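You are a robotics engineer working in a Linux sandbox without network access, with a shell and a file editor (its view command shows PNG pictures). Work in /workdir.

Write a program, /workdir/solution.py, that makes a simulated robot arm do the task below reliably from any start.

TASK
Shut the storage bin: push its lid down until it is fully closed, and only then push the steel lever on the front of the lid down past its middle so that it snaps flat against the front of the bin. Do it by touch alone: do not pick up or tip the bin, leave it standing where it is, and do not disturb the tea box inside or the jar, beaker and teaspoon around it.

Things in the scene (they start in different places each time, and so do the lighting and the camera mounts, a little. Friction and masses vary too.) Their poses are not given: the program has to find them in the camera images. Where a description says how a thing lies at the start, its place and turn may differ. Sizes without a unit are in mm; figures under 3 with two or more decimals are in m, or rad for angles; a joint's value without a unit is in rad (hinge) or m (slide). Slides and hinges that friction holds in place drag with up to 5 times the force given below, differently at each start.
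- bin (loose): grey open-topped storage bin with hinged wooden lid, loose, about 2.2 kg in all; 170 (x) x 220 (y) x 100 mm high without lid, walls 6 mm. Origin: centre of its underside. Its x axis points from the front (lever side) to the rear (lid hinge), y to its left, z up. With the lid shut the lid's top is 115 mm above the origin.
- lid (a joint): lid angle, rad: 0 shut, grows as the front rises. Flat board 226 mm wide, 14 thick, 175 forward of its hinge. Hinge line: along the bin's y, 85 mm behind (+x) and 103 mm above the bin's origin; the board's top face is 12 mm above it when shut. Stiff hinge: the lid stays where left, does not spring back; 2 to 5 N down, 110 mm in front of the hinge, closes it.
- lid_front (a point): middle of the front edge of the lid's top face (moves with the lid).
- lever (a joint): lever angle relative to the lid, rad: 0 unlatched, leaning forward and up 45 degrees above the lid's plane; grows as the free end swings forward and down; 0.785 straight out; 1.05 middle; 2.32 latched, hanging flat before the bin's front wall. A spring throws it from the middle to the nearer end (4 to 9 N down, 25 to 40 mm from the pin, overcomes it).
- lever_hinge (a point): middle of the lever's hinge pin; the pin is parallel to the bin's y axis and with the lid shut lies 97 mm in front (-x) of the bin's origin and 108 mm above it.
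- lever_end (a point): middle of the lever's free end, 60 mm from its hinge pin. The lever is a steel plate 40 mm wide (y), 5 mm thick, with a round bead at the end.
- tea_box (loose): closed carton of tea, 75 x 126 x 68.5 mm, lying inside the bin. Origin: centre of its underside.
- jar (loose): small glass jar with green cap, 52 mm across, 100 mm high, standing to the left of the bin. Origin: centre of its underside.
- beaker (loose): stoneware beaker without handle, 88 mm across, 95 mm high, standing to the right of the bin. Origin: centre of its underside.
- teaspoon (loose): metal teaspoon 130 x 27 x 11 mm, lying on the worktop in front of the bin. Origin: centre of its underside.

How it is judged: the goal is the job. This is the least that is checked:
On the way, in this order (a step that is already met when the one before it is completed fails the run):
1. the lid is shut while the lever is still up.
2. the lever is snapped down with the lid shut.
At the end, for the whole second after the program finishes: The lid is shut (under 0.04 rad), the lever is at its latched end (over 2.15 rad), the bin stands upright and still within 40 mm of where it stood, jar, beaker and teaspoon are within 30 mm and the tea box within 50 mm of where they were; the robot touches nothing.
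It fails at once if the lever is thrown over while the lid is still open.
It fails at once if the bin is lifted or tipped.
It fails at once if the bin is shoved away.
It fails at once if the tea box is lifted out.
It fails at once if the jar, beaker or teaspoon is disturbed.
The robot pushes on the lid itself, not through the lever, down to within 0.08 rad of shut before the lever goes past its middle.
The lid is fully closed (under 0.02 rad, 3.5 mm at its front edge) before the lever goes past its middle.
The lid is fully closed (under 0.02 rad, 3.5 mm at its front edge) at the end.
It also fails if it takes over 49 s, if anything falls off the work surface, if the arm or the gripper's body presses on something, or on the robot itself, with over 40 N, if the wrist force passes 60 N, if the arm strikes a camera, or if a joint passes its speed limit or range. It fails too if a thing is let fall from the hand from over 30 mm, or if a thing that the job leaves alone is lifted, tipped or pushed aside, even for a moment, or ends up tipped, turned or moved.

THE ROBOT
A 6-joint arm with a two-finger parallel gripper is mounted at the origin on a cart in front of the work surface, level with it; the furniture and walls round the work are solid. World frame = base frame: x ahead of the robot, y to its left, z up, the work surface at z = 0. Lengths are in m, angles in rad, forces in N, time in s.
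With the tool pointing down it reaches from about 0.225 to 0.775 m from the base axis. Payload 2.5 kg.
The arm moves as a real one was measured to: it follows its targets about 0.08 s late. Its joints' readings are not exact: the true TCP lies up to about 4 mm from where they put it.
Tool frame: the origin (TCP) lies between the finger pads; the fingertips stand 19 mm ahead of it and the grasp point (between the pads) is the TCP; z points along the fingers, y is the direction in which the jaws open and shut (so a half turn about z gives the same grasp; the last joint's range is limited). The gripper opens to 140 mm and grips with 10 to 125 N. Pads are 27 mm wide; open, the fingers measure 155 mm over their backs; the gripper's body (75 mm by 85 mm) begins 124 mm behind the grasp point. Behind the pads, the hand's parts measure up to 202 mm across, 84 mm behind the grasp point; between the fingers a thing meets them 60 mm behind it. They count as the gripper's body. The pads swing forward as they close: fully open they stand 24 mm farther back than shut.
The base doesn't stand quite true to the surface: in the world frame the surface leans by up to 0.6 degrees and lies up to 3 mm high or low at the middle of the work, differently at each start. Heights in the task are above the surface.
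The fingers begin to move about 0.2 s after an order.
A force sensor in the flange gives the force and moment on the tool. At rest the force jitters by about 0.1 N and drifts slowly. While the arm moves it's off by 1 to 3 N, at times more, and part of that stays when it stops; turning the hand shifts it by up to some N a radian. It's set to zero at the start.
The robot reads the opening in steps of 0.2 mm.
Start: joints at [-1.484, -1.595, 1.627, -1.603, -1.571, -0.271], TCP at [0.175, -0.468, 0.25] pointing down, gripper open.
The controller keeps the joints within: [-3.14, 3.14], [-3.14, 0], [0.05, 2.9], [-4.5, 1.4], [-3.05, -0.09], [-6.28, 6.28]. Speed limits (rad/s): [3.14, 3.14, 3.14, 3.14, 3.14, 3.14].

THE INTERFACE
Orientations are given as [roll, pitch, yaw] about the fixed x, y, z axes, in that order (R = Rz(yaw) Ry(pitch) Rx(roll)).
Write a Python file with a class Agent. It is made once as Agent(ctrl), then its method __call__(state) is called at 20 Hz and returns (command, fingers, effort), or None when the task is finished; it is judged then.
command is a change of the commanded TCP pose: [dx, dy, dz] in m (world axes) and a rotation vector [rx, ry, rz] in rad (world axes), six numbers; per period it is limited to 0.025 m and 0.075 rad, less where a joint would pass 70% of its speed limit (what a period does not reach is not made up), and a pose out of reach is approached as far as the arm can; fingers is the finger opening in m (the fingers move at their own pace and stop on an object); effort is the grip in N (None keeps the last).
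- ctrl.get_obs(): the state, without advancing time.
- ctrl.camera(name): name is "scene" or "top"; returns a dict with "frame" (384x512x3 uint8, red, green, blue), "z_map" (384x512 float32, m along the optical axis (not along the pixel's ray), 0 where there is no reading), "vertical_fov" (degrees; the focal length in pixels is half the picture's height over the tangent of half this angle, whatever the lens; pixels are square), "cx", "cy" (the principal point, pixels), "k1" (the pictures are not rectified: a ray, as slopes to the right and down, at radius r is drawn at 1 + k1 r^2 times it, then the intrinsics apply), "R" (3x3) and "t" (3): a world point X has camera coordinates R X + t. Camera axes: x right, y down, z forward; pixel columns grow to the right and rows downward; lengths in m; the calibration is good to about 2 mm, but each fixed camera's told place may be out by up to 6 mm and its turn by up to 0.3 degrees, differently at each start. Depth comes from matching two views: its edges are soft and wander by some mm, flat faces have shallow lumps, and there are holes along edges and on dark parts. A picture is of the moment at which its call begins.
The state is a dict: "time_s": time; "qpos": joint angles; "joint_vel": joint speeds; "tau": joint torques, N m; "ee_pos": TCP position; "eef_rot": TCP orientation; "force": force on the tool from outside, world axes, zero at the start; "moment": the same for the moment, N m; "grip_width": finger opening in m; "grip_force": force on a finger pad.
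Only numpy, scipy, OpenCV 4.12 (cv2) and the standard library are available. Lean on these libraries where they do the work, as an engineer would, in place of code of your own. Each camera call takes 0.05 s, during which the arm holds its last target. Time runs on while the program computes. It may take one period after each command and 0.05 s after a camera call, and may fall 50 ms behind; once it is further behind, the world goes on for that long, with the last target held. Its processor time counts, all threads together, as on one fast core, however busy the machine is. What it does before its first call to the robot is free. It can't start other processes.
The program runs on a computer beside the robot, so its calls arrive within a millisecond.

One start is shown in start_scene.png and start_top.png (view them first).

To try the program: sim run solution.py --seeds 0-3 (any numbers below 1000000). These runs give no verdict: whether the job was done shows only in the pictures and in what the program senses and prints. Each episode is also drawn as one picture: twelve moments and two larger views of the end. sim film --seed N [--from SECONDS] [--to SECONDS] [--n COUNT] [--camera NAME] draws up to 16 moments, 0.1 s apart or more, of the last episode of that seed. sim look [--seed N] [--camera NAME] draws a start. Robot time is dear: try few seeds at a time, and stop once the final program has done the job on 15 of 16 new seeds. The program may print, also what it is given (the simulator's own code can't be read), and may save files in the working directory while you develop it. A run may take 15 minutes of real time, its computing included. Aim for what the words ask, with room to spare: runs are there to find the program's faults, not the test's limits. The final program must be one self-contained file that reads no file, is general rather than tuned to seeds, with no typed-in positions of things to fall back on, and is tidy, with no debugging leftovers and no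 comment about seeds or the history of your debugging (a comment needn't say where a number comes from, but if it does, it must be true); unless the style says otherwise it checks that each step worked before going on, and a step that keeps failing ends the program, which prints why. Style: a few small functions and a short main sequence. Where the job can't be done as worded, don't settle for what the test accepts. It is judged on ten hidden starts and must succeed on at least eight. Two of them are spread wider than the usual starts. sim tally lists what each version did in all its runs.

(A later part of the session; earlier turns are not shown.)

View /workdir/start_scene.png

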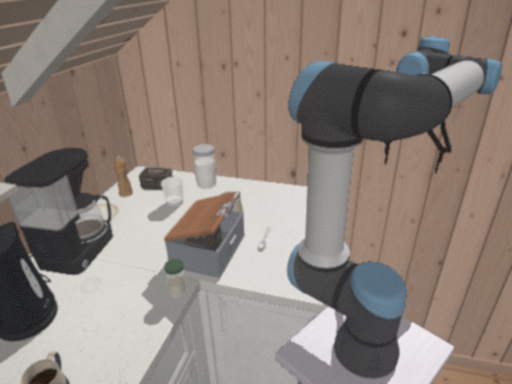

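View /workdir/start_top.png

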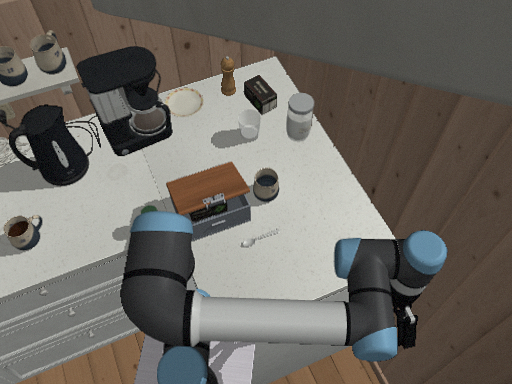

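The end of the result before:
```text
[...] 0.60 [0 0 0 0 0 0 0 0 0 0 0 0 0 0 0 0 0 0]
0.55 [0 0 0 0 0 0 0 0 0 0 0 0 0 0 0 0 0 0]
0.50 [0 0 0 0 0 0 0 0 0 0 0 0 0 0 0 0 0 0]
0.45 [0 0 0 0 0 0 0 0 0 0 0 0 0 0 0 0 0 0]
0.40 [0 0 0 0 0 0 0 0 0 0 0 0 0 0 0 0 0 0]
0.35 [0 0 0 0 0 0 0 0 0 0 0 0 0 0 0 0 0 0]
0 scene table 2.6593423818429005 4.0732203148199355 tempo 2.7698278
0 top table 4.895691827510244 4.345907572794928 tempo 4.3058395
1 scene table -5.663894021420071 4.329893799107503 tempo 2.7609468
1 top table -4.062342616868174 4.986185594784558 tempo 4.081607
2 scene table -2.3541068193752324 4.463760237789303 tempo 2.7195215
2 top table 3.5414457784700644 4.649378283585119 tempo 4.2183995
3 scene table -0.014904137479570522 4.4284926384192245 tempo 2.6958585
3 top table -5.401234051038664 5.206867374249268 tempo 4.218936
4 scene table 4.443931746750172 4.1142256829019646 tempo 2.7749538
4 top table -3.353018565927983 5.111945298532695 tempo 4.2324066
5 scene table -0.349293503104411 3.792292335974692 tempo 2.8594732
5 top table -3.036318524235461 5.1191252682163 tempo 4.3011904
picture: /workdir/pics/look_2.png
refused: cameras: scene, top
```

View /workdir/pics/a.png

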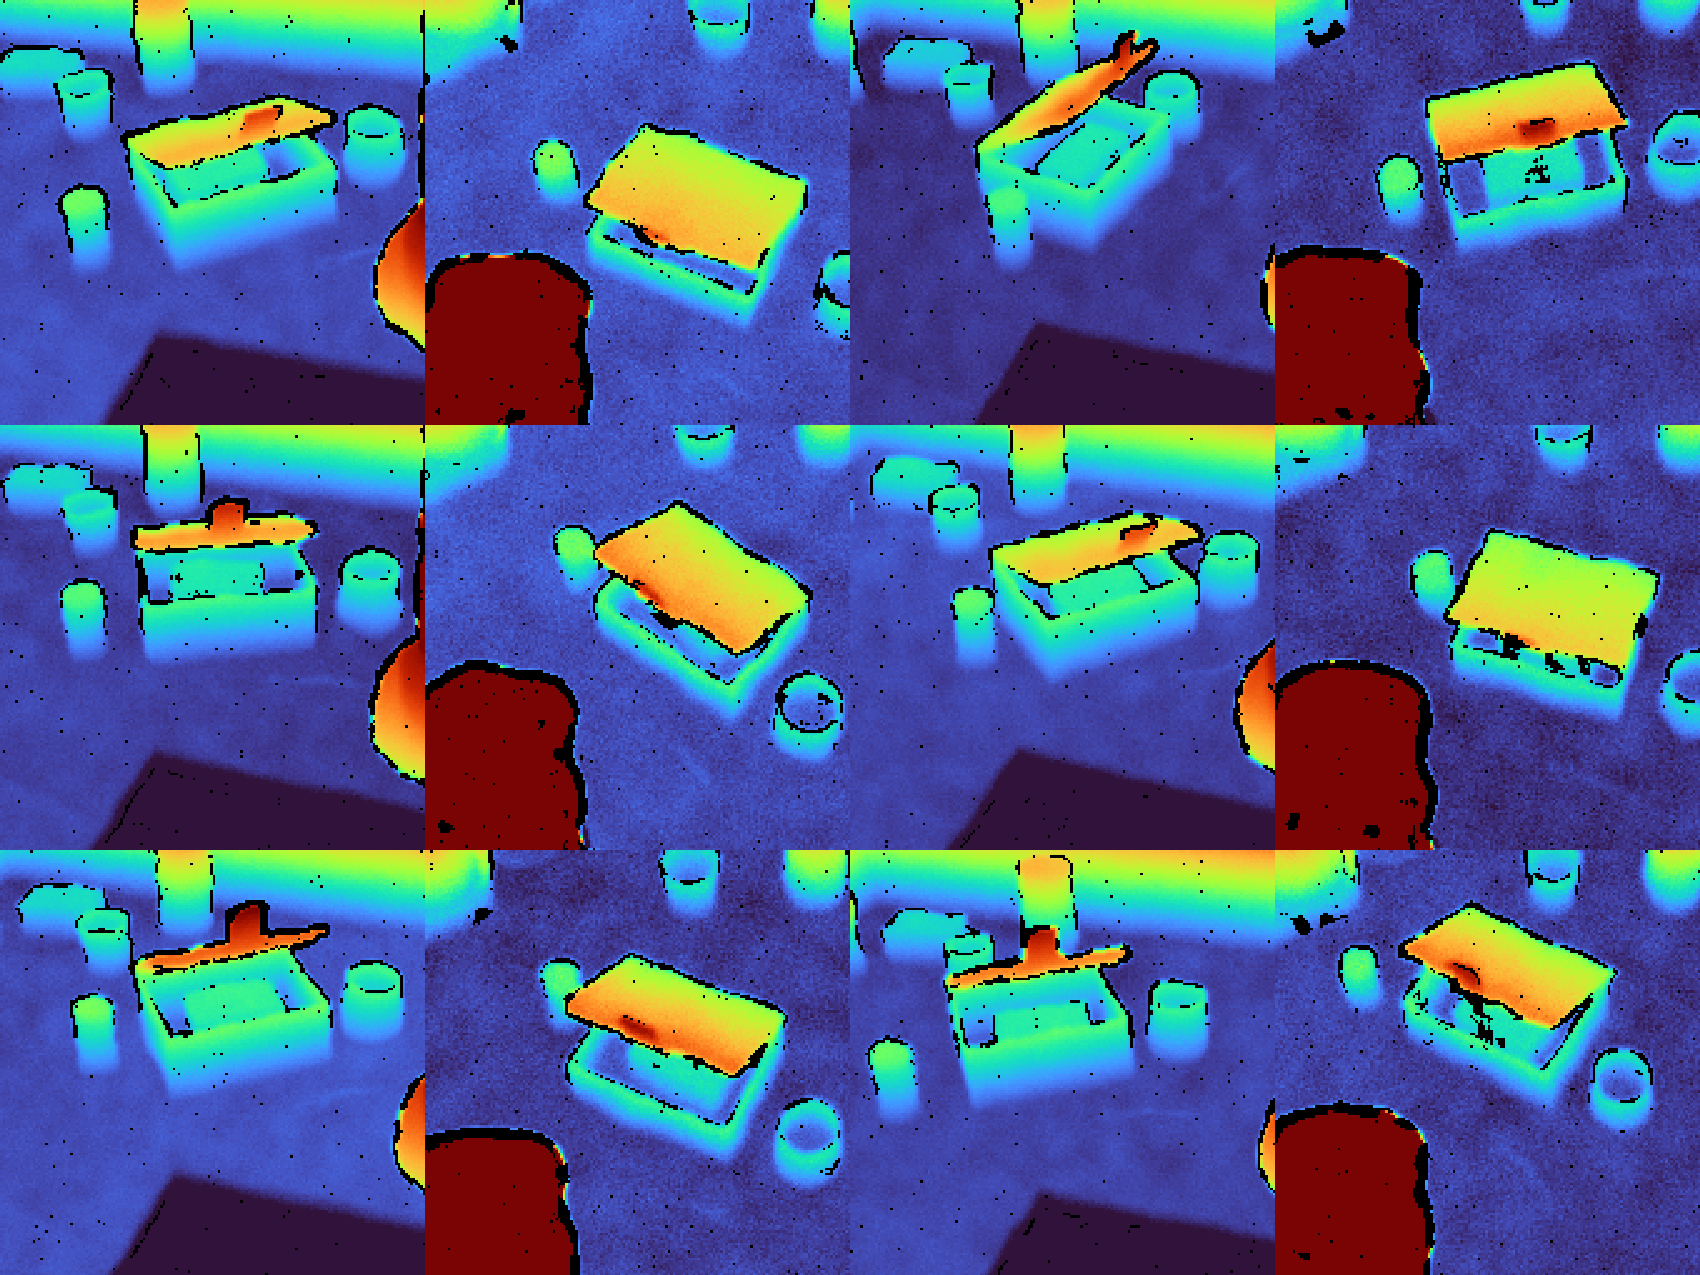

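```bash
cd /workdir; cat > solution.py <<'E'
"""Shut the storage bin: press the lid down, then snap the lever over.

A model of the bin is fitted to both depth images. Both pushes are made with the
shut fingertips, along the arc of the part pushed, and are watched by the wrist's
force sensor. The cameras check each result. Units: m, rad, N, s.
"""
from typing import NamedTuple

import cv2
import numpy as np
from scipy.optimize import least_squares
from scipy.spatial.transform import Rotation

# The bin, in its own frame.
BIN_HALF = np.array([0.085, 0.110, 0.050])
WALL = 0.006
LID_HINGE = np.array([0.085, 0.0, 0.103])
LID_HALF = np.array([0.0875, 0.113, 0.007])
LID_TOP = 0.012                     # top face above the hinge line
LEVER_PIN = (0.182, 0.0, 0.005)     # forward, left and up from the lid's hinge
LEVER_LENGTH = 0.060
LEVER_LEVEL, LEVER_MIDDLE = 0.785, 1.05

# The robot.
PERIOD = 0.05
UP = np.array([0.0, 0.0, 1.0])
TIP_AHEAD = 0.019                   # fingertips beyond the TCP
TIP_HALF = 0.0075                   # half the thickness of the shut fingertips
GRIP = 100.0

# The pushes.
LID_SPOT = (0.145, -0.068, LID_TOP)  # far from the hinge, to the right of the lever
LID_FORCE_LIMIT = 38.0
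SEATING_FORCE = 8.0                 # rise over the hinge's drag that marks the rim
LEVER_FORCE_LIMIT = 22.0
SEEN_SHUT, SEEN_LATCHED = 0.04, 2.1  # angles as the cameras read them
TRIES = 3


class Failure(Exception):
    """A step cannot be completed."""


class Bin(NamedTuple):
    x: float
    y: float
    yaw: float
    lid: float
    lever: float = np.nan

    @property
    def axes(self):
        return Rotation.from_rotvec(self.yaw * UP).as_matrix()

    def to_world(self, points):
        return points @ self.axes.T + [self.x, self.y, 0.0]

    def to_local(self, points):
        return (points - [self.x, self.y, 0.0]) @ self.axes


def lid_axes(angle):
    """Rows: the lid's forward, left and up directions in the bin's frame."""
    c, s = np.cos(angle), np.sin(angle)
    return np.array([[-c, 0.0, s], [0.0, 1.0, 0.0], [s, 0.0, c]])


def on_lid(point, angle):
    """Bin-frame place of a point that moves with the lid."""
    return LID_HINGE + np.asarray(point) @ lid_axes(angle)


# ---------------------------------------------------------------- seeing

def scan(ctrl, name, frames=4):
    """World points seen by one camera, and which of them have the lid's colour."""
    shots = [ctrl.camera(name) for _ in range(frames)]
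    cam = shots[0]
    depths = np.array([shot["z_map"] for shot in shots])
    readings = (depths > 0).sum(axis=0)
    rows, cols = np.nonzero(readings >= frames / 2)
    depth = depths.sum(axis=0)[rows, cols] / readings[rows, cols]
    focal = depths.shape[1] / 2 / np.tan(np.radians(cam["vertical_fov"]) / 2)
    matrix = np.array([[focal, 0, cam["cx"]], [0, focal, cam["cy"]], [0, 0, 1]])
    pixels = np.column_stack([cols, rows]).astype(float)[:, None]
    slopes = cv2.undistortPoints(pixels, matrix, np.array([cam["k1"], 0, 0, 0]))[:, 0]
    points = (np.column_stack([slopes * depth[:, None], depth]) - cam["t"]) @ cam["R"]
    hsv = cv2.cvtColor(cam["frame"], cv2.COLOR_RGB2HSV)
    return points, cv2.inRange(hsv, (4, 110, 45), (20, 255, 255))[rows, cols] > 0


def find_lid(scans):
    """Rough middle of the lid: the wood at lid height within the arm's reach."""
    wood = np.vstack([points[is_wood] for points, is_wood in scans])
    wood = wood[(wood[:, 2] > 0.09) & (wood[:, 2] < 0.30)
                & (np.hypot(wood[:, 0], wood[:, 1]) < 0.9)]
    if len(wood) < 100:
        raise Failure("the lid is not in sight")
    sample = wood[::len(wood) // 100]
    near = np.linalg.norm(sample[:, None] - wood, axis=2) < 0.17
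    return wood[near[near.sum(axis=1).argmax()]].mean(axis=0)


def above_worktop(points, centre):
    """The points round centre that stand on the worktop, with heights taken from it."""
    reach = np.linalg.norm(points[:, :2] - centre[:2], axis=1)
    worktop = np.median(points[(reach < 0.28) & (np.abs(points[:, 2]) < 0.02), 2])
    points = points[reach < 0.22] - worktop * UP
    return points[(points[:, 2] > 0.02) & (points[:, 2] < 0.36)]


def box_distance(points, half):
    """Signed distance to a box that is centred on the origin."""
    excess = np.abs(points) - half
    return np.linalg.norm(np.maximum(excess, 0), axis=1) + np.minimum(excess.max(axis=1), 0)


def model_distance(box, points):
    """Signed distance from world points to the bin's walls and lid."""
    local = box.to_local(points)
    walls = np.maximum(box_distance(local - BIN_HALF * UP, BIN_HALF),
                       -box_distance(local[:, :2], BIN_HALF[:2] - WALL))
    middle = on_lid([LID_HALF[0], 0.0, LID_TOP - LID_HALF[2]], box.lid)
    return np.minimum(walls, box_distance((local - middle) @ lid_axes(box.lid).T, LID_HALF))


def guess_bin(clouds, centre):
    """Of a grid of turns and lid angles, the bin that explains the most points."""
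    points = np.vstack(clouds)[::12]
    guesses = []
    for yaw in np.arange(-np.pi, np.pi, 0.15):
        for lid in np.arange(0.1, 1.35, 0.12):
            middle = Bin(0, 0, yaw, lid).to_world(on_lid([LID_HALF[0], 0.0, LID_TOP], lid))
            guesses.append(Bin(*(centre - middle)[:2], yaw, lid))
    return min(guesses, key=lambda box: np.abs(model_distance(box, points)).clip(0, 0.03).sum())


def fit_bin(clouds, guess):
    """Refine the bin; return it with the two clouds shifted so that they agree."""
    def merged(shift):
        shift = np.append(shift, 0.0)
        return np.vstack([clouds[0] + shift, clouds[1] - shift])

    def residuals(p):
        return np.append(model_distance(Bin(*p[:4]), merged(p[4:])[::2]), p[4:])

    p = np.append(guess[:4], [0.0, 0.0])
    for scale in (0.012, 0.004):
        p = least_squares(residuals, p, loss="arctan", f_scale=scale, ftol=1e-5, max_nfev=30,
                          x_scale=[0.1, 0.1, 1, 1, 0.1, 0.1]).x
    box, points = Bin(*p[:4]), merged(p[4:])
    if np.mean(np.abs(model_distance(box, points)) < 0.005) < 0.45:
        raise Failure("what the cameras see does not match the bin")
    return box, points


def lever_angle(box, points):
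    """The lever's angle from the points in its sweep; NaN if it is not seen."""
    points = points[model_distance(box, points) > 0.008]
    offsets = box.to_local(points) - on_lid(LEVER_PIN, box.lid)
    forward, left, up = lid_axes(box.lid) @ offsets.T
    radius, angle = np.hypot(forward, up), LEVER_LEVEL - np.arctan2(up, forward)
    seen = ((np.abs(left) < 0.018) & (radius > 0.03) & (radius < LEVER_LENGTH + 0.005)
            & (angle > -0.4) & (angle < 2.6))
    return np.median(angle[seen]) if seen.sum() >= 10 else np.nan


def look(ctrl, last=None):
    """Measure the bin's place and the angles of its lid and lever."""
    scans = [scan(ctrl, name) for name in ("scene", "top")]
    centre = find_lid(scans)
    clouds = [above_worktop(points, centre) for points, _ in scans]
    box, points = fit_bin(clouds, last or guess_bin(clouds, centre))
    box = box._replace(lever=lever_angle(box, points))
    print("bin at (%.4f, %.4f), yaw %.3f, lid %.3f, lever %.2f" % box)
    return box
E
cat > t1.py <<'E'
import pickle,time,glob,sys,numpy as np,cv2
import solution as S
class C:
    def __init__(s,d): s.d=d;s.i=0
    def camera(s,n): s.i+=1; return s.d[n][s.i%len(s.d[n])]
ims=[]
for f in sys.argv[1:]:
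    d=pickle.load(open(f,'rb'));c=C(d)
    t=time.process_time();b=S.look(c);t=time.process_time()-t
    scans=[S.scan(c,n) for n in('scene','top')];ce=S.find_lid(scans);cl=[S.above_worktop(p,ce) for p,_ in scans]
    g=S.guess_bin(cl,ce);b,P=S.fit_bin(cl,g)
    w=np.vstack([p[k] for p,k in scans]);w=w[(w[:,2]>.09)&(w[:,2]<.3)&(np.hypot(w[:,0],w[:,1])<.9)]
    print('  ',f,'t %.2f'%t,'guess',np.round(g[:4],3),'inl %.2f'%np.mean(abs(S.model_distance(b,P))<.005),'shift',((P[0]-cl[0][0])*1e3).round(1),'wood',len(w),(np.linalg.norm(w-ce,axis=1)>.17).sum())
    L=b.to_local(P);im=np.full((400,800,3),255,np.uint8)
    for i,p in enumerate(L):
        col=(255,0,0) if i<len(cl[0]) else (0,0,255)
        if abs(p[1])<.02: cv2.circle(im,(int(220+p[0]*1300),int(395-p[2]*1300)),1,col,-1)
        cv2.circle(im,(int(600+p[0]*1300),int(200-p[1]*1300)),0,col,-1)
    cv2.rectangle(im,(220-110,395),(220+110,395-130),(0,160,0));cv2.rectangle(im,(600-110,200-143),(600+110,200+143),(0,160,0))
    q=np.array([S.on_lid(p,b.lid) for p in([0,0,.012],[.175,0,.012],[.175,0,-.002],[0,0,-.002])])
    cv2.polylines(im,[np.c_[220+q[:,0]*1300,395-q[:,2]*1300].astype(np.int32)],True,(0,160,0))
    ims.append(im)
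if len(ims)%2: ims.append(ims[-1])
cv2.imwrite('pics/a.png',np.vstack([np.hstack(ims[i:i+2]) for i in range(0,len(ims),2)]))
E
OMP_NUM_THREADS=1 OPENBLAS_NUM_THREADS=1 python3 t1.py data/s?.pkl
```

View /workdir/pics/a.png

```text
bin at (0.5607, -0.0674), yaw -0.327, lid 0.318, lever -0.07
   data/s0.pkl t 0.69 guess [ 0.557 -0.067 -0.292  0.34 ] inl 0.64 shift [ 6.5 -1.1  0. ] wood 3178 5
bin at (0.6316, -0.0552), yaw 0.307, lid 0.558, lever -0.02
   data/s1.pkl t 0.61 guess [ 0.613 -0.044  0.458  0.58 ] inl 0.57 shift [-5.7  4.   0. ] wood 2284 130
bin at (0.6006, -0.0773), yaw -0.603, lid 0.424, lever -0.07
   data/s2.pkl t 0.75 guess [ 0.592 -0.075 -0.592  0.46 ] inl 0.60 shift [ 5.1 -3.6  0. ] wood 2667 18
bin at (0.5890, -0.0785), yaw -0.191, lid 0.304, lever 0.08
   data/s3.pkl t 0.71 guess [ 0.577 -0.074 -0.142  0.34 ] inl 0.63 shift [-2.9 -2.5  0. ] wood 3310 5
bin at (0.5961, -0.0637), yaw -0.369, lid 0.546, lever -0.03
   data/s4.pkl t 0.71 guess [ 0.584 -0.062 -0.442  0.58 ] inl 0.57 shift [-4.3 -1.4  0. ] wood 2045 22
bin at (0.6723, -0.0208), yaw -0.466, lid 0.486, lever -0.09
   data/s5.pkl t 0.64 guess [ 0.658 -0.024 -0.442  0.46 ] inl 0.57 shift [-3.9 -3.3  0. ] wood 2310 361
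```

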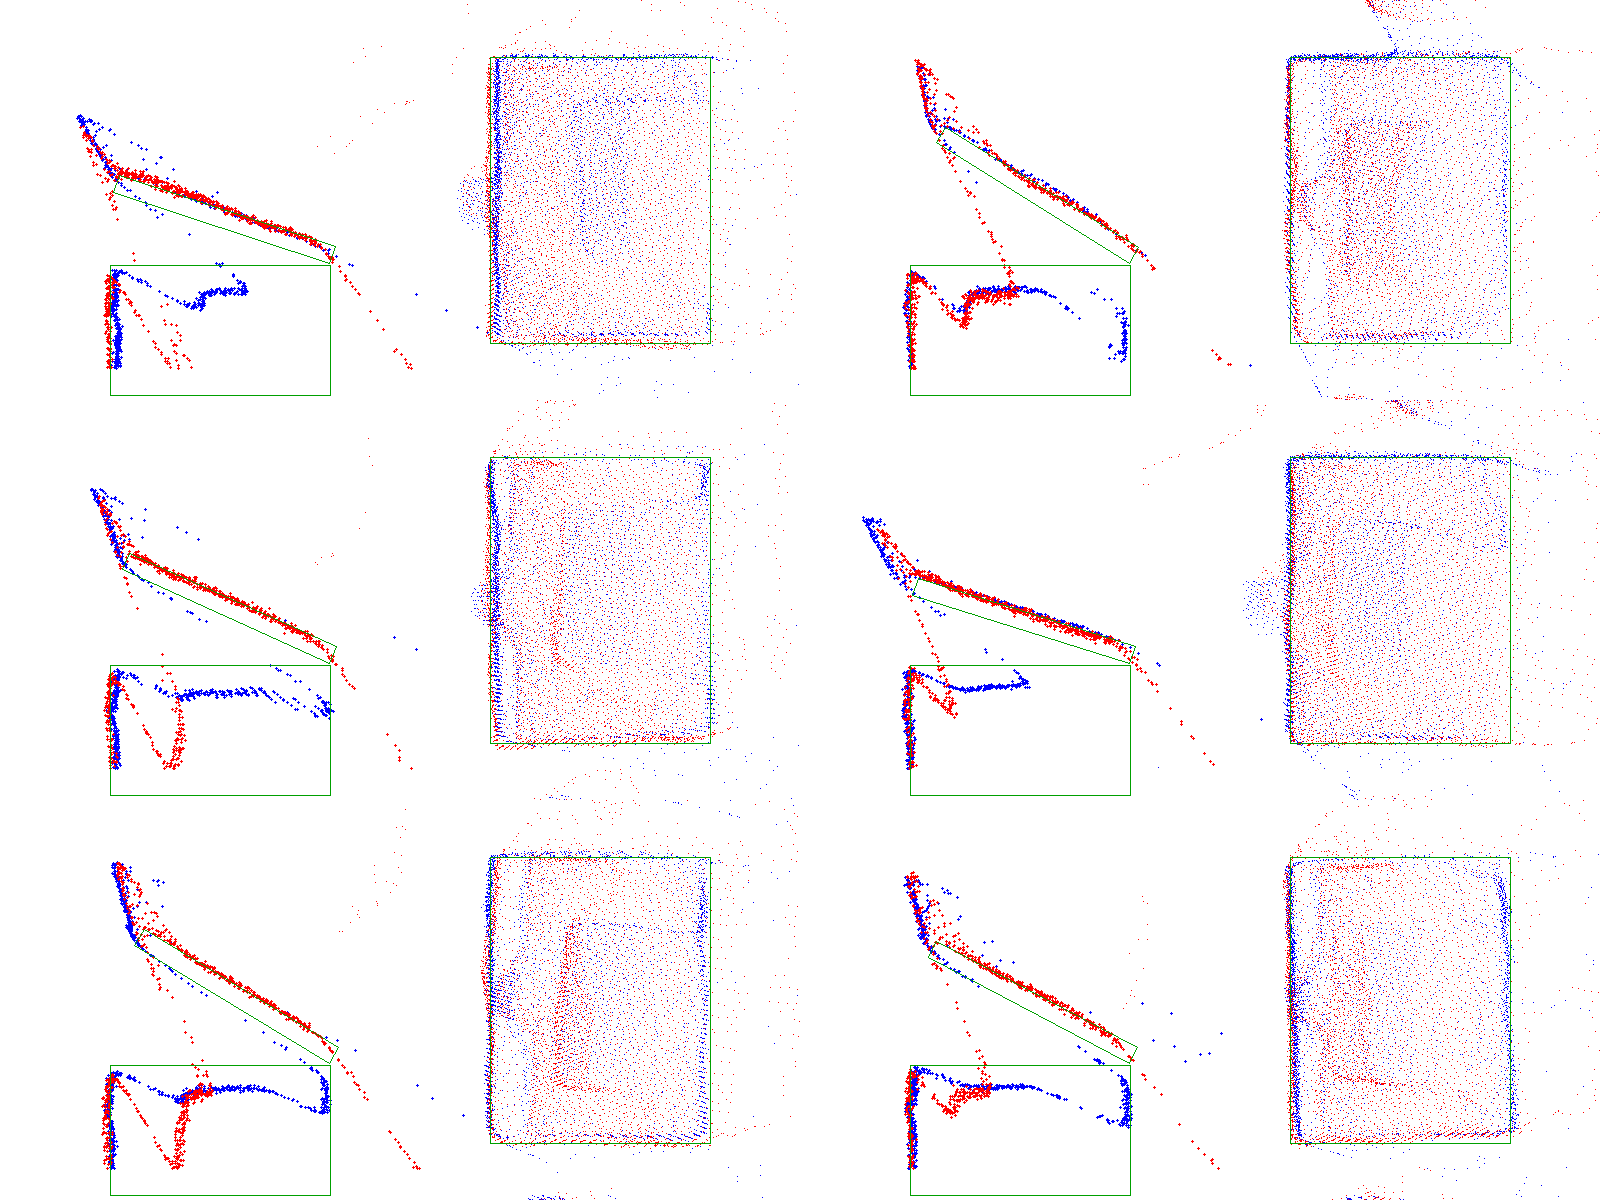

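```bash
cd /workdir; python3 - <<'E'
s=open('solution.py').read()
head=s[:s.index('# ---------------------------------------------------------------- seeing')]
head=head.replace('''def lid_axes(angle):''','''class View(NamedTuple):
    """What one camera sees, in world coordinates."""
    eye: np.ndarray
    points: np.ndarray
    wood: np.ndarray                # the points that have the lid's colour


def lid_axes(angle):''')
body='''# ---------------------------------------------------------------- seeing

def scan(ctrl, name, frames=4):
    """One camera's view, with the depth averaged over a few frames."""
    shots = [ctrl.camera(name) for _ in range(frames)]
    cam = shots[0]
    depths = np.array([shot["z_map"] for shot in shots])
    readings = (depths > 0).sum(axis=0)
    rows, cols = np.nonzero(readings >= frames / 2)
    depth = depths.sum(axis=0)[rows, cols] / readings[rows, cols]
    focal = depths.shape[1] / 2 / np.tan(np.radians(cam["vertical_fov"]) / 2)
    matrix = np.array([[focal, 0, cam["cx"]], [0, focal, cam["cy"]], [0, 0, 1]])
    pixels = np.column_stack([cols, rows]).astype(float)[:, None]
    slopes = cv2.undistortPoints(pixels, matrix, np.array([cam["k1"], 0, 0, 0]))[:, 0]
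    points = (np.column_stack([slopes * depth[:, None], depth]) - cam["t"]) @ cam["R"]
    hsv = cv2.cvtColor(cam["frame"], cv2.COLOR_RGB2HSV)
    is_wood = cv2.inRange(hsv, (3, 110, 35), (20, 255, 255))[rows, cols] > 0
    return View(-cam["t"] @ cam["R"], points, points[is_wood])


def find_lid(views):
    """Rough middle of the lid: the raised wood within reach that covers most ground."""
    wood = np.vstack([view.wood for view in views])
    wood = wood[(wood[:, 2] > 0.1) & (wood[:, 2] < 0.3) & (np.hypot(*wood[:, :2].T) < 0.95)]
    wood = wood[np.unique(np.round(wood[:, :2] / 0.01), axis=0, return_index=True)[1]]
    if len(wood) < 60:
        raise Failure("the lid is not in sight")
    gaps = cdist(wood[:, :2], wood[:, :2])
    densest = (gaps < 0.1).sum(axis=1).argmax()
    return wood[gaps[densest] < 0.16].mean(axis=0)


def crop(view, centre):
    """Keep what stands on the worktop round centre, with heights taken from the worktop."""
    points = view.points
    reach = np.linalg.norm(points[:, :2] - centre[:2], axis=1)
    worktop = np.median(points[(reach < 0.28) & (np.abs(points[:, 2]) < 0.02), 2])
    points = points[reach < 0.22] - worktop * UP
    return view._replace(points=points[(points[:, 2] > 0.02) & (points[:, 2] < 0.36)])


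def box_distance(points, half):
    """Signed distance to a box that is centred on the origin."""
    excess = np.abs(points) - half
    return np.linalg.norm(np.maximum(excess, 0), axis=1) + np.minimum(excess.max(axis=1), 0)


def model_distance(box, points, eye):
    """Signed distance from points to the lid or to the wall faces turned towards eye."""
    local = box.to_local(points)
    towards_eye = np.sign(box.to_local(eye) - local)[:, :2]
    across = box_distance(local[:, :2] - towards_eye * WALL / 2, BIN_HALF[:2] - WALL / 2)
    walls = np.copysign(np.hypot(across, np.maximum(local[:, 2] - 2 * BIN_HALF[2], 0)), across)
    middle = on_lid([LID_HALF[0], 0.0, LID_TOP - LID_HALF[2]], box.lid)
    lid = box_distance((local - middle) @ lid_axes(box.lid).T, LID_HALF)
    return np.where(np.abs(walls) < np.abs(lid), walls, lid)


def guess_bin(views, centre):
    """Of a grid of lid angles and turns that face the robot, the one that fits best."""
    def misfit(box):
        return sum(np.abs(model_distance(box, view.points[::16], view.eye)).clip(0, 0.03).sum()
                   for view in views)

    guesses = []
    for yaw in np.arctan2(centre[1], centre[0]) + np.linspace(-1.35, 1.35, 19):
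        for lid in np.linspace(0.0, 1.3, 11):
            middle = Bin(0, 0, yaw, lid).to_world(on_lid([LID_HALF[0], 0.0, LID_TOP], lid))
            guesses.append(Bin(*(centre - middle)[:2], yaw, lid))
    return min(guesses, key=misfit)


def fit_bin(views, guess):
    """Refine the bin; return it with all points, the two views shifted so that they agree."""
    def aligned(p):
        return [(view.points + sign * np.append(p[4:], 0.0), view.eye)
                for sign, view in zip((1, -1), views)]

    def residuals(p):
        gaps = [model_distance(Bin(*p[:4]), points[::2], eye) for points, eye in aligned(p)]
        return np.concatenate(gaps + [p[4:]])

    p = np.append(guess[:4], [0.0, 0.0])
    for scale in (0.012, 0.004):
        p = least_squares(residuals, p, loss="arctan", f_scale=scale, ftol=1e-5, max_nfev=30,
                          x_scale=[0.1, 0.1, 1, 1, 0.1, 0.1]).x
    if np.mean(np.abs(residuals(p)) < 0.005) < 0.35:
        raise Failure("what the cameras see does not match the bin")
    return Bin(*p[:4]), np.vstack([points for points, _ in aligned(p)])


def lever_angle(box, points):
    """The lever's angle from the points in its sweep; NaN if it is not seen."""
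    local = box.to_local(points)
    off_wall = (local[:, 0] < -BIN_HALF[0] - 0.008) | (local[:, 2] > LID_HINGE[2])
    forward, left, up = lid_axes(box.lid) @ (local[off_wall] - on_lid(LEVER_PIN, box.lid)).T
    radius, angle = np.hypot(forward, up), LEVER_LEVEL - np.arctan2(up, forward)
    seen = ((np.abs(left) < 0.018) & (radius > 0.03) & (radius < LEVER_LENGTH + 0.005)
            & (angle > -0.4) & (angle < 2.6))
    return np.median(angle[seen]) if seen.sum() >= 10 else np.nan


def look(ctrl):
    """Measure the bin's place and the angles of its lid and lever."""
    views = [scan(ctrl, name) for name in ("scene", "top")]
    centre = find_lid(views)
    views = [crop(view, centre) for view in views]
    box, points = fit_bin(views, guess_bin(views, centre))
    return box._replace(lever=lever_angle(box, points))


# ---------------------------------------------------------------- moving

class Arm:
    """Moves the shut fingertips. Its motions are generators of one command a period."""

    def __init__(self, state):
        self.state = state
        self.target = self.tip
        self.bias = np.zeros(3)

    @property
    def tip(self):
        return self.state["ee_pos"] - TIP_AHEAD * UP

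    @property
    def force(self):
        return self.state["force"] - self.bias

    def step(self, target, turn=(0.0, 0.0, 0.0)):
        change, self.target = target - self.target, target
        return np.append(change, turn), 0.0, GRIP

    def hold(self, seconds):
        for _ in range(round(seconds / PERIOD)):
            yield self.step(self.target)

    def tare(self):
        yield from self.hold(0.3)
        self.bias = np.array(self.state["force"])

    def move(self, goal, yaw=None, speed=0.25):
        """Go straight to goal through free space; given a yaw, turn the jaws along it."""
        start = self.target = self.tip
        turn = np.zeros(3)
        if yaw is not None:
            wanted = Rotation.from_euler("xyz", [np.pi, 0.0, yaw - np.pi / 2])
            turn = (wanted * Rotation.from_euler("xyz", self.state["eef_rot"]).inv()).as_rotvec()
        seconds = max(np.linalg.norm(goal - start) / speed, np.linalg.norm(turn) / 0.7, 0.4)
        shares = (1 - np.cos(np.linspace(0, np.pi, round(seconds / PERIOD) + 1))) / 2
        allowed = np.linalg.norm(self.force) + 15.0
        for before, share in zip(shares, shares[1:]):
            yield self.step(start + share * (goal - start), (share - before) * turn)
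            if np.linalg.norm(self.force) > allowed:
                raise Failure("the hand ran into something")
        yield from self.hold(0.25)
        if np.linalg.norm(goal - self.tip) > 0.005:
            raise Failure("the arm did not reach its goal")

    def rise(self, height):
        yield from self.move(np.append(self.tip[:2], height), speed=0.15)


def clear_height(box):
    """A height at which the fingertips pass over the lid and its lever."""
    return on_lid(LEVER_PIN, box.lid)[2] + LEVER_LENGTH + 0.03


def approach(arm, box, point):
    """Bring the fingertips down to point from above, ready to feel."""
    yield from arm.move(np.append(point[:2], clear_height(box)), box.yaw)
    yield from arm.move(point, speed=0.1)
    yield from arm.tare()


def press_lid(arm, box):
    """Push the lid along its arc until the rim stops it; return whether it did."""
    rear = box.axes[:, 0]
    angle, give, drag, seated = box.lid + 0.17, 0.0, [], False

    def spot():
        return box.to_world(on_lid(LID_SPOT, angle)) + (TIP_HALF + give) * rear

    yield from approach(arm, box, spot())
    while angle > -0.1 and not seated and np.linalg.norm(arm.force) < LID_FORCE_LIMIT:
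        speed = np.interp(angle, [0.08, 0.2], [0.005, 0.025])
        angle -= speed * PERIOD / LID_SPOT[0]
        # Giving way to the level force keeps the push upright, so the bin does not slide.
        give = np.clip(give + 0.015 * speed * PERIOD * (arm.force @ rear), -0.012, 0.025)
        yield arm.step(spot())
        if angle > 0.06:
            drag.append(arm.force[2])
        else:
            seated = arm.force[2] > np.median(drag[-10:]) + SEATING_FORCE
    yield from arm.rise(clear_height(box._replace(lid=angle)))
    return seated


def press_lever(arm, box):
    """Push the lever along its arc to well past its middle, where the spring takes it."""
    pin = on_lid(LEVER_PIN, 0.0)

    def spot(height):
        forward = np.interp(height, [0.015, 0.045], [0.044, 0.033])
        return box.to_world(pin + [-forward, 0.0, height])

    heights = np.arange(LEVER_LENGTH + 0.005, -0.03, -0.025 * PERIOD)
    yield from approach(arm, box, spot(heights[0]))
    for height in heights:
        yield arm.step(spot(height))
        if np.linalg.norm(arm.force) > LEVER_FORCE_LIMIT:
            break
    yield from arm.rise(clear_height(box))


def shut_bin(ctrl, arm):
    """The main sequence. The arm stands aside, where it started, for each look."""
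    aside = arm.tip
    yield from arm.hold(PERIOD)
    box = look(ctrl)

    for _ in range(TRIES):
        seated = yield from press_lid(arm, box)
        yield from arm.move(aside)
        box = look(ctrl)
        if seated and box.lid < SEEN_SHUT:
            break
    else:
        raise Failure("the lid does not shut")

    for _ in range(TRIES):
        yield from press_lever(arm, box)
        yield from arm.move(aside)
        box = look(ctrl)
        if box.lid > SEEN_SHUT:
            raise Failure("the lid has come open again")
        if box.lever > SEEN_LATCHED:
            return
    raise Failure("the lever does not latch")


class Agent:
    def __init__(self, ctrl):
        self.arm = Arm(ctrl.get_obs())
        self.commands = shut_bin(ctrl, self.arm)

    def __call__(self, state):
        self.arm.state = state
        try:
            return next(self.commands, None)
        except Failure as reason:
            print(f"Giving up: {reason}.")
            return None
'''
open('solution.py','w').write(head+body)
E
cat > t1.py <<'E'
import pickle,time,glob,sys,numpy as np,cv2
import solution as S
class C:
    def __init__(s,d): s.d=d;s.i=0
    def camera(s,n): s.i+=1; return s.d[n][s.i%len(s.d[n])]
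ims=[]
for f in sys.argv[1:]:
    d=pickle.load(open(f,'rb'));c=C(d)
    t=time.process_time();b=S.look(c);t=time.process_time()-t
    print(np.round(b,4),end='')
    V=[S.scan(c,n) for n in('scene','top')];ce=S.find_lid(V);V=[S.crop(v,ce) for v in V];cl=[v.points for v in V]
    g=S.guess_bin(V,ce);b,P=S.fit_bin(V,g)
    print('  ',f[-10:],'t %.2f'%t,'guess',np.round(g[:4],3),'inl %.2f'%np.mean(abs(S.model_distance(b,P,V[0].eye))<.005),'shift',((P[0]-cl[0][0])*1e3).round(1))
    L=b.to_local(P);im=np.full((400,800,3),255,np.uint8)
    for i,p in enumerate(L):
        col=(255,0,0) if i<len(cl[0]) else (0,0,255)
        if abs(p[1])<.02: cv2.circle(im,(int(220+p[0]*1300),int(395-p[2]*1300)),1,col,-1)
        cv2.circle(im,(int(600+p[0]*1300),int(200-p[1]*1300)),0,col,-1)
    cv2.rectangle(im,(220-110,395),(220+110,395-130),(0,160,0));cv2.rectangle(im,(600-110,200-143),(600+110,200+143),(0,160,0))
    q=np.array([S.on_lid(p,b.lid) for p in([0,0,.012],[.175,0,.012],[.175,0,-.002],[0,0,-.002])])
    cv2.polylines(im,[np.c_[220+q[:,0]*1300,395-q[:,2]*1300].astype(np.int32)],True,(0,160,0))
    ims.append(im)
if len(ims)%2: ims.append(ims[-1])
cv2.imwrite('pics/a.png',np.vstack([np.hstack(ims[i:i+2]) for i in range(0,len(ims),2)]))
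E
cat > devtail.py <<'E'

import pickle as _pk, time as _t
_look=look; _G={'id':_t.time_ns()%10**9,'n':0,'box':None,'log':[],'ph':''}
class _Rec:
    def __init__(s,c): s.c=c; s.d={'scene':[],'top':[]}
    def camera(s,n): r=s.c.camera(n); s.d[n].append(r); return r
def look(ctrl):
    r=_Rec(ctrl)
    try: b=_look(r)
    finally: _pk.dump(r.d,open('data/r%d_%d.pkl'%(_G['id'],_G['n']),'wb')); _G['n']+=1
    _G['box']=b; print('t=%.1f'%ctrl.get_obs()['time_s'],'bin %.4f %.4f yaw %.3f lid %.3f lever %.2f'%b); return b
def _wrap(f):
    def g(arm,box):
        _G['ph']=f.__name__; n=len(_G['log']); r=yield from f(arm,box); _G['ph']=''
        L=np.array([l[1] for l in _G['log'][n:]]); k=np.linalg.norm(L[:,1:3],axis=1)<.17; L=L[k]
        print(' ',f.__name__,r,'Fz max %.1f Fxy max %.1f zmin %.4f'%(L[:,9].max(),np.hypot(L[:,7],L[:,8]).max(),L[:,3].min()))
        return r
    return g
press_lid=_wrap(press_lid); press_lever=_wrap(press_lever)
_A=Agent
class Agent(_A):
    def __call__(s,st):
        r=_A.__call__(s,st); b=_G['box']
        if b is not None: _G['log'].append((_G['ph'],np.r_[st['time_s'],b.to_local(s.arm.tip),b.to_local(s.arm.target),s.arm.force@b.axes,st['grip_width']]))
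        if r is None: _pk.dump(_G['log'],open('data/log%d.pkl'%_G['id'],'wb')); print('id',_G['id'],'end',st['time_s'])
        return r
E
cat solution.py devtail.py > dev.py
OMP_NUM_THREADS=1 OPENBLAS_NUM_THREADS=1 python3 t1.py data/s?.pkl && sim run dev.py --seeds 0-1
```

```text
Traceback (most recent call last):
  File "/workdir/t1.py", line 9, in <module>
    t=time.process_time();b=S.look(c);t=time.process_time()-t
                            ~~~~~~^^^
  File "/workdir/solution.py", line 185, in look
    centre = find_lid(views)
  File "/workdir/solution.py", line 107, in find_lid
    gaps = cdist(wood[:, :2], wood[:, :2])
           ^^^^^
NameError: name 'cdist' is not defined. Did you mean: 'dict'?
```

```bash
cd /workdir; grep -q "import cdist" solution.py || sed -i 's/^from scipy.spatial.transform/from scipy.spatial.distance import cdist\n&/' solution.py; sed -n 7,15p solution.py; cat solution.py devtail.py > dev.py
OMP_NUM_THREADS=1 OPENBLAS_NUM_THREADS=1 python3 t1.py data/s?.pkl && sim run dev.py --seeds 0-1; sim tally
```

```text
from typing import NamedTuple

import cv2
import numpy as np
from scipy.optimize import least_squares
from scipy.spatial.distance import cdist
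from scipy.spatial.transform import Rotation

# The bin, in its own frame.
[ 0.5637 -0.0681 -0.3264  0.3131  0.0056]   ata/s0.pkl t 0.39 guess [ 0.565 -0.063 -0.264  0.39 ] inl 0.62 shift [4.1 0.1 0. ]
[ 0.6326 -0.055   0.3178  0.5545 -0.0034]   ata/s1.pkl t 0.34 guess [ 0.63  -0.051  0.379  0.52 ] inl 0.54 shift [-5.4  3.9  0. ]
[ 0.6037 -0.0776 -0.5817  0.4178 -0.0131]   ata/s2.pkl t 0.27 guess [ 0.602 -0.073 -0.581  0.52 ] inl 0.56 shift [ 3.8 -2.2  0. ]
[ 0.5897 -0.0787 -0.1934  0.3006  0.064 ]   ata/s3.pkl t 0.24 guess [ 0.588 -0.075 -0.127  0.26 ] inl 0.61 shift [-2.3 -2.3  0. ]
[ 0.5972 -0.0633 -0.3745  0.539  -0.0296]   ata/s4.pkl t 0.22 guess [ 0.598 -0.059 -0.406  0.52 ] inl 0.53 shift [-3.5 -0.9  0. ]
[ 0.6745 -0.0207 -0.4386  0.4838 -0.0354]   ata/s5.pkl t 0.25 guess [ 0.676 -0.018 -0.483  0.39 ] inl 0.51 shift [-4.2 -0.4  0. ]
seed 0: ran (25.06 s, 0.36 s of it while the program computed)
  peaks (forces smoothed over 0.04 s; joint_speed as a share of its limit): {'wrist_N': 15.91, 'joint_speed': 0.45}
  printed:
    t=0.6 bin 0.5636 -0.0682 yaw -0.327 lid 0.311 lever 0.01
      press_lid True Fz max 16.6 Fxy max 6.2 zmin 0.1162
    t=12.8 bin 0.5636 -0.0681 yaw -0.326 lid -0.001 lever 0.00
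      press_lever None Fz max 4.9 Fxy max 2.8 zmin 0.0800
    t=23.8 bin 0.5634 -0.0685 yaw -0.327 lid -0.001 lever 2.30
    id 138304414 end 23.2333
seed 1: ran (27.8 s, 0.45 s of it while the program computed)
  peaks (forces smoothed over 0.04 s; joint_speed as a share of its limit): {'wrist_N': 17.09, 'joint_speed': 0.29}
  printed:
    t=0.6 bin 0.6327 -0.0548 yaw 0.320 lid 0.557 lever 0.02
      press_lid True Fz max 16.0 Fxy max 6.6 zmin 0.1130
    t=15.8 bin 0.6326 -0.0568 yaw 0.318 lid -0.012 lever -0.05
      press_lever None Fz max 4.6 Fxy max 2.3 zmin 0.0800
    t=26.5 bin 0.6324 -0.0568 yaw 0.323 lid -0.011 lever 2.28
    id 281102822 end 25.975
seed 0 drawn, picture: /workdir/pics/film_8_0.png
seed 1 drawn, picture: /workdir/pics/film_8_1.png
2 run
version 1, grab.py: 6 runs, on seeds 0-5; peak wrist force 0 N, highest fall 0 mm, largest shift of a thing to be left alone 0 mm
version 2, dev.py: 2 runs, on seeds 0-1; peak wrist force 17 N, highest fall 0 mm, largest shift of a thing to be left alone 0 mm
The program as it stands hasn't run.
```

View /workdir/pics/film_8_1.png

```bash
cd /workdir; cat > pl.py <<'E'
import pickle,sys,numpy as np,cv2
ims=[]
for i in sys.argv[1:]:
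    log=pickle.load(open(f'data/log{i}.pkl','rb'));L=np.array([l[1] for l in log])
    im=np.full((300,1600,3),255,np.uint8)
    for f in range(-10,40,10): cv2.line(im,(0,230-f*6),(1600,230-f*6),(200,200,200)); cv2.putText(im,str(f),(0,230-f*6),0,.4,(0,0,0))
    for t in range(0,32,2): cv2.putText(im,str(t),(t*50,298),0,.4,(0,0,0))
    for v,c in((L[:,7],(0,0,255)),(L[:,8],(0,160,0)),(L[:,9],(255,0,0)),((L[:,3]-.115)*200,(0,0,0))):
        cv2.polylines(im,[np.c_[L[:,0]*50,230-v*6].astype(np.int32)],False,c,1,cv2.LINE_AA)
    ims.append(im)
cv2.imwrite('pics/p.png',np.vstack(ims))
E
python3 pl.py 138304414 281102822; python3 - <<'E'
import pickle,numpy as np
np.set_printoptions(linewidth=200,precision=1,suppress=True)
L=np.array([l[1] for l in pickle.load(open('/workdir/data/log281102822.pkl','rb')) if l[0]=='press_lid']);L[:,1:7]*=1e3;L[:,10]*=1e3
i=L[:,9].argmax();print(L[i-14:i+10])
E
```

View /workdir/pics/p.png

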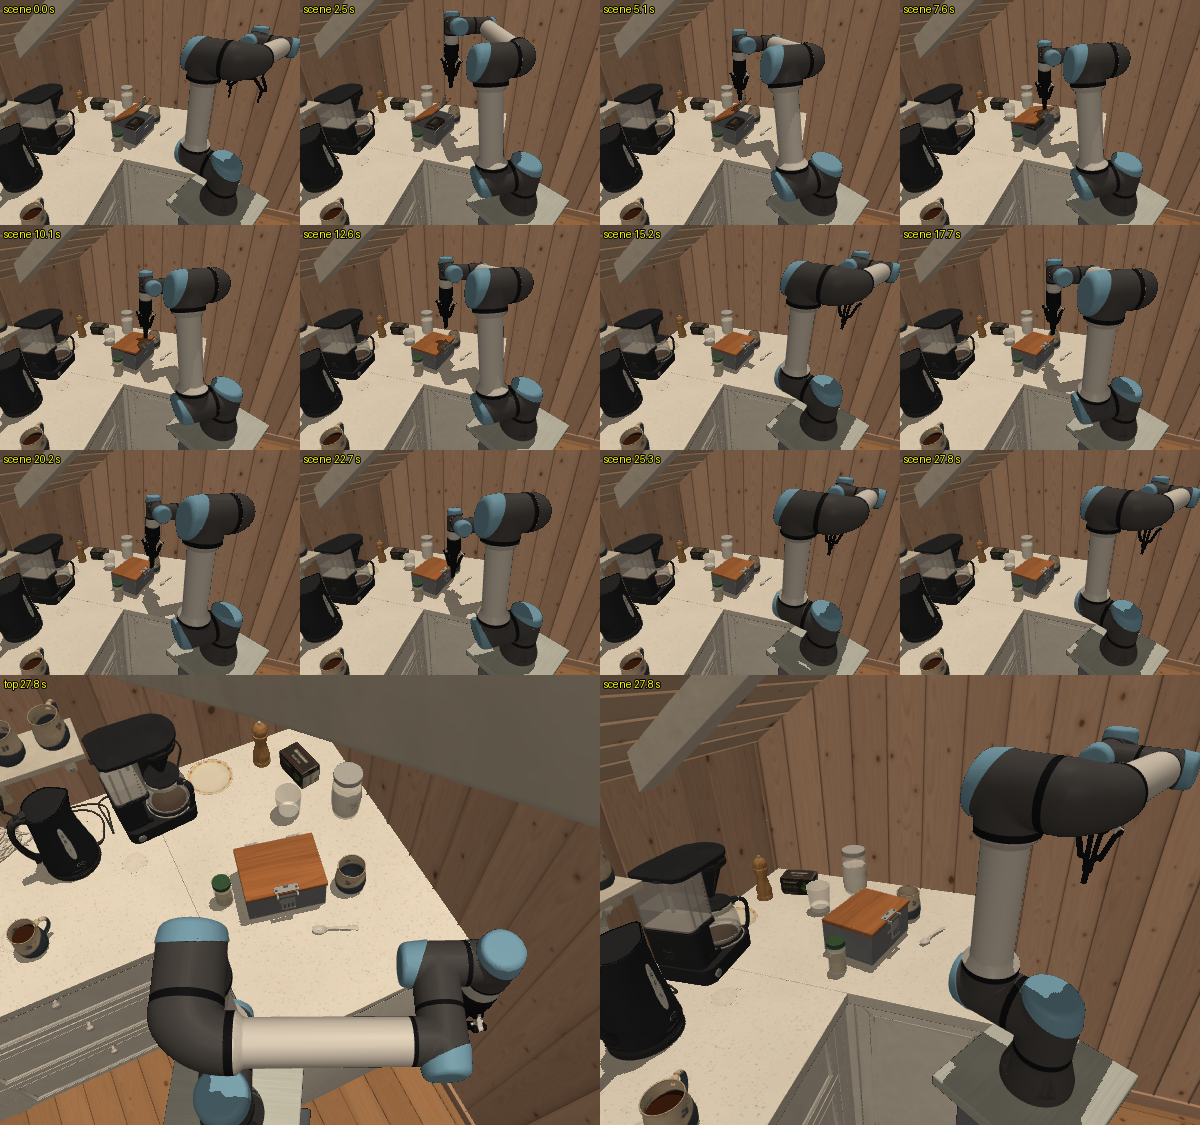

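```text
[[ 11.3 -54.9 -67.9 115.9 -55.  -68.  114.9  -1.7   2.    5.5   0. ]
 [ 11.4 -54.9 -67.9 115.6 -55.  -68.  114.7  -1.4   2.    5.7   0. ]
 [ 11.4 -55.  -67.9 115.4 -55.  -68.  114.4  -1.6   2.    5.4   0. ]
 [ 11.5 -55.  -67.9 115.1 -55.  -68.  114.2  -2.    1.7   5.5   0. ]
 [ 11.5 -55.  -67.9 114.9 -55.1 -68.  113.9  -1.9   1.9   5.4   0. ]
 [ 11.6 -55.1 -67.9 114.6 -55.1 -68.  113.7  -1.8   1.8   5.5   0. ]
 [ 11.6 -55.1 -67.9 114.4 -55.1 -68.  113.4  -2.    1.9   5.3   0. ]
 [ 11.7 -55.1 -67.9 114.1 -55.1 -68.  113.2  -2.    1.6   5.5   0. ]
 [ 11.7 -55.1 -67.9 113.9 -55.2 -68.  112.9  -2.2   1.8   5.5   0. ]
 [ 11.8 -55.2 -67.9 113.6 -55.2 -68.  112.7  -1.9   2.2   5.2   0. ]
 [ 11.8 -55.2 -67.9 113.4 -55.2 -68.  112.4  -2.2   1.9   5.3   0. ]
 [ 11.9 -55.2 -67.9 113.2 -55.2 -68.  112.2  -3.    2.6   9.    0. ]
 [ 11.9 -55.2 -67.9 113.1 -55.3 -68.  111.9  -3.7   3.2  11.3   0. ]
 [ 12.  -55.2 -67.9 113.  -55.3 -68.  111.7  -4.6   3.9  13.7   0. ]
 [ 12.  -55.2 -67.9 113.  -55.2 -67.9 114.6  -5.    4.3  16.    0. ]
 [ 12.1 -55.2 -67.9 113.1 -55.2 -67.9 119.4  -4.1   3.9  12.3   0. ]
 [ 12.1 -55.3 -67.8 113.7 -55.2 -67.9 126.9   0.4  -1.   -1.9   0. ]
 [ 12.2 -55.5 -67.8 116.7 -55.2 -67.9 136.6  -0.3   0.1  -1.9   0. ]
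 [ 12.2 -55.6 -67.8 122.9 -55.2 -67.9 147.7  -0.4   0.9  -0.    0. ]
 [ 12.3 -55.5 -67.8 131.5 -55.2 -67.9 159.2   0.1   0.3  -1.2   0. ]
 [ 12.3 -55.4 -67.9 141.9 -55.2 -67.9 170.2   0.5  -1.2  -1.    0. ]
 [ 12.4 -55.3 -68.  153.1 -55.2 -67.9 179.9  -0.6  -0.6  -0.3   0. ]
 [ 12.4 -55.2 -68.1 164.3 -55.2 -67.9 187.4  -0.4  -0.5   1.9   0. ]
 [ 12.5 -55.1 -68.2 174.5 -55.2 -67.9 192.2  -0.4   0.1   1.1   0. ]]
```

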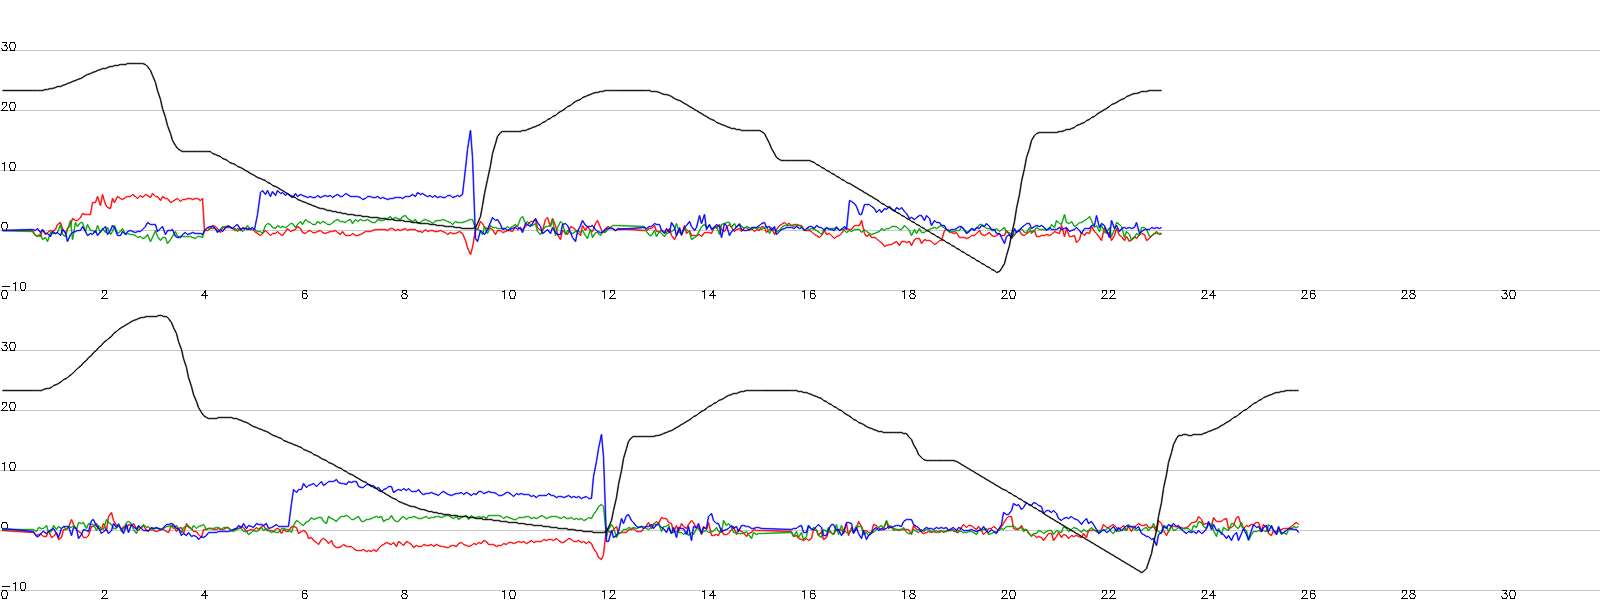

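```bash
cd /workdir; python3 - <<'E'
s=open('solution.py').read()
def rep(a,b):
    global s
    assert s.count(a)==1,a
    s=s.replace(a,b)
rep("LEVER_LEVEL, LEVER_MIDDLE = 0.785, 1.05","LEVER_LEVEL = 0.785                 # its angle when it points straight out")
rep("LID_FORCE_LIMIT = 38.0\n","LID_FORCE_LIMIT = 35.0\nSTIFFEST_DRAG = 19.0                # the most the hinge can resist at that spot\n")
rep("TRIES = 3","TRIES = 2")
rep("< 0.005) < 0.35","< 0.005) < 0.3")
rep("LEVER_LENGTH + 0.03\n","LEVER_LENGTH + 0.02\n")
rep("angle, give, drag, seated =","angle, give, felt, seated =")
rep('''            drag.append(arm.force[2])
        else:
            seated = arm.force[2] > np.median(drag[-10:]) + SEATING_FORCE
''','''            felt.append(arm.force[2])
        else:
            # A lid that was nearly shut already has not shown its drag.
            drag = np.median(felt[-10:]) if box.lid > 0.15 else STIFFEST_DRAG
            seated = arm.force[2] > drag + SEATING_FORCE
''')
rep('''    box = look(ctrl)

    for _ in range(TRIES):
        seated''','''    box = look(ctrl)
    print("Found:", box)

    for _ in range(TRIES):
        seated''')
rep('''        raise Failure("the lid does not shut")
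''','''        raise Failure("the lid does not shut")
    print("Lid shut:", box)
''')
rep('''            return
    raise Failure("the lever does not latch")
''','''            break
    else:
        raise Failure("the lever does not latch")
    print("Latched:", box)
''')
rep('''    @property
    def axes(self):''','''    def __str__(self):
        return "bin at ({:.3f}, {:.3f}), yaw {:.2f}, lid {:.3f}, lever {:.2f}".format(*self)

    @property
    def axes(self):''')
open('solution.py','w').write(s)
E
cat solution.py devtail.py > dev.py; sim run dev.py --seeds 2-5 | grep -v -e Found -e "Lid shut" -e Latched
```

```text
seed 2: ran (26.72 s, 0.42 s of it while the program computed)
  peaks (forces smoothed over 0.04 s; joint_speed as a share of its limit): {'wrist_N': 15.92, 'joint_speed': 0.5}
  printed:
    t=0.6 bin 0.6033 -0.0783 yaw -0.576 lid 0.420 lever 0.03
      press_lid True Fz max 14.7 Fxy max 5.3 zmin 0.1131
    t=14.2 bin 0.6038 -0.0770 yaw -0.571 lid -0.002 lever 0.01
      press_lever None Fz max 11.2 Fxy max 5.7 zmin 0.0800
    t=25.4 bin 0.6036 -0.0765 yaw -0.571 lid -0.003 lever 2.28
    id 63668817 end 24.8917
seed 3: ran (25.67 s, 0.47 s of it while the program computed)
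  peaks (forces smoothed over 0.04 s; joint_speed as a share of its limit): {'wrist_N': 14.61, 'joint_speed': 0.41}
  printed:
    t=0.5 bin 0.5898 -0.0782 yaw -0.193 lid 0.297 lever 0.06
      press_lid True Fz max 14.2 Fxy max 5.8 zmin 0.1114
    t=13.5 bin 0.5897 -0.0784 yaw -0.189 lid 0.004 lever 0.02
      press_lever None Fz max 4.8 Fxy max 1.6 zmin 0.0800
    t=24.4 bin 0.5895 -0.0787 yaw -0.189 lid 0.006 lever 2.29
    id 64503705 end 23.7333
seed 4: ran (31.52 s, 0.57 s of it while the program computed)
  peaks (forces smoothed over 0.04 s; joint_speed as a share of its limit): {'wrist_N': 26.32, 'joint_speed': 0.44}
  printed:
    t=0.5 bin 0.5969 -0.0633 yaw -0.371 lid 0.546 lever -0.03
      press_lid True Fz max 12.2 Fxy max 4.1 zmin 0.1166
    t=14.3 bin 0.5973 -0.0636 yaw -0.377 lid -0.011 lever -0.04
      press_lever None Fz max 21.5 Fxy max 18.6 zmin 0.1530
    t=22.2 bin 0.5973 -0.0632 yaw -0.373 lid -0.009 lever -0.03
      press_lever None Fz max 21.7 Fxy max 18.9 zmin 0.1530
    t=30.2 bin 0.5974 -0.0631 yaw -0.376 lid -0.010 lever -0.04
    Giving up: the lever does not latch.
    id 66000302 end 29.6
seed 5: ran (28.35 s, 0.45 s of it while the program computed)
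  peaks (forces smoothed over 0.04 s; joint_speed as a share of its limit): {'wrist_N': 16.73, 'joint_speed': 0.43}
  printed:
    t=0.6 bin 0.6742 -0.0212 yaw -0.439 lid 0.482 lever -0.03
      press_lid True Fz max 15.8 Fxy max 5.9 zmin 0.1134
    t=15.3 bin 0.6742 -0.0211 yaw -0.432 lid -0.004 lever -0.02
      press_lever None Fz max 4.8 Fxy max 2.7 zmin 0.0800
    t=27.1 bin 0.6739 -0.0210 yaw -0.436 lid -0.005 lever 2.27
    id 63671048 end 26.5583
seed 2 drawn, picture: /workdir/pics/film_12_2.png
seed 3 drawn, picture: /workdir/pics/film_12_3.png
seed 4 drawn, picture: /workdir/pics/film_12_4.png
seed 5 drawn, picture: /workdir/pics/film_12_5.png
4 run
```

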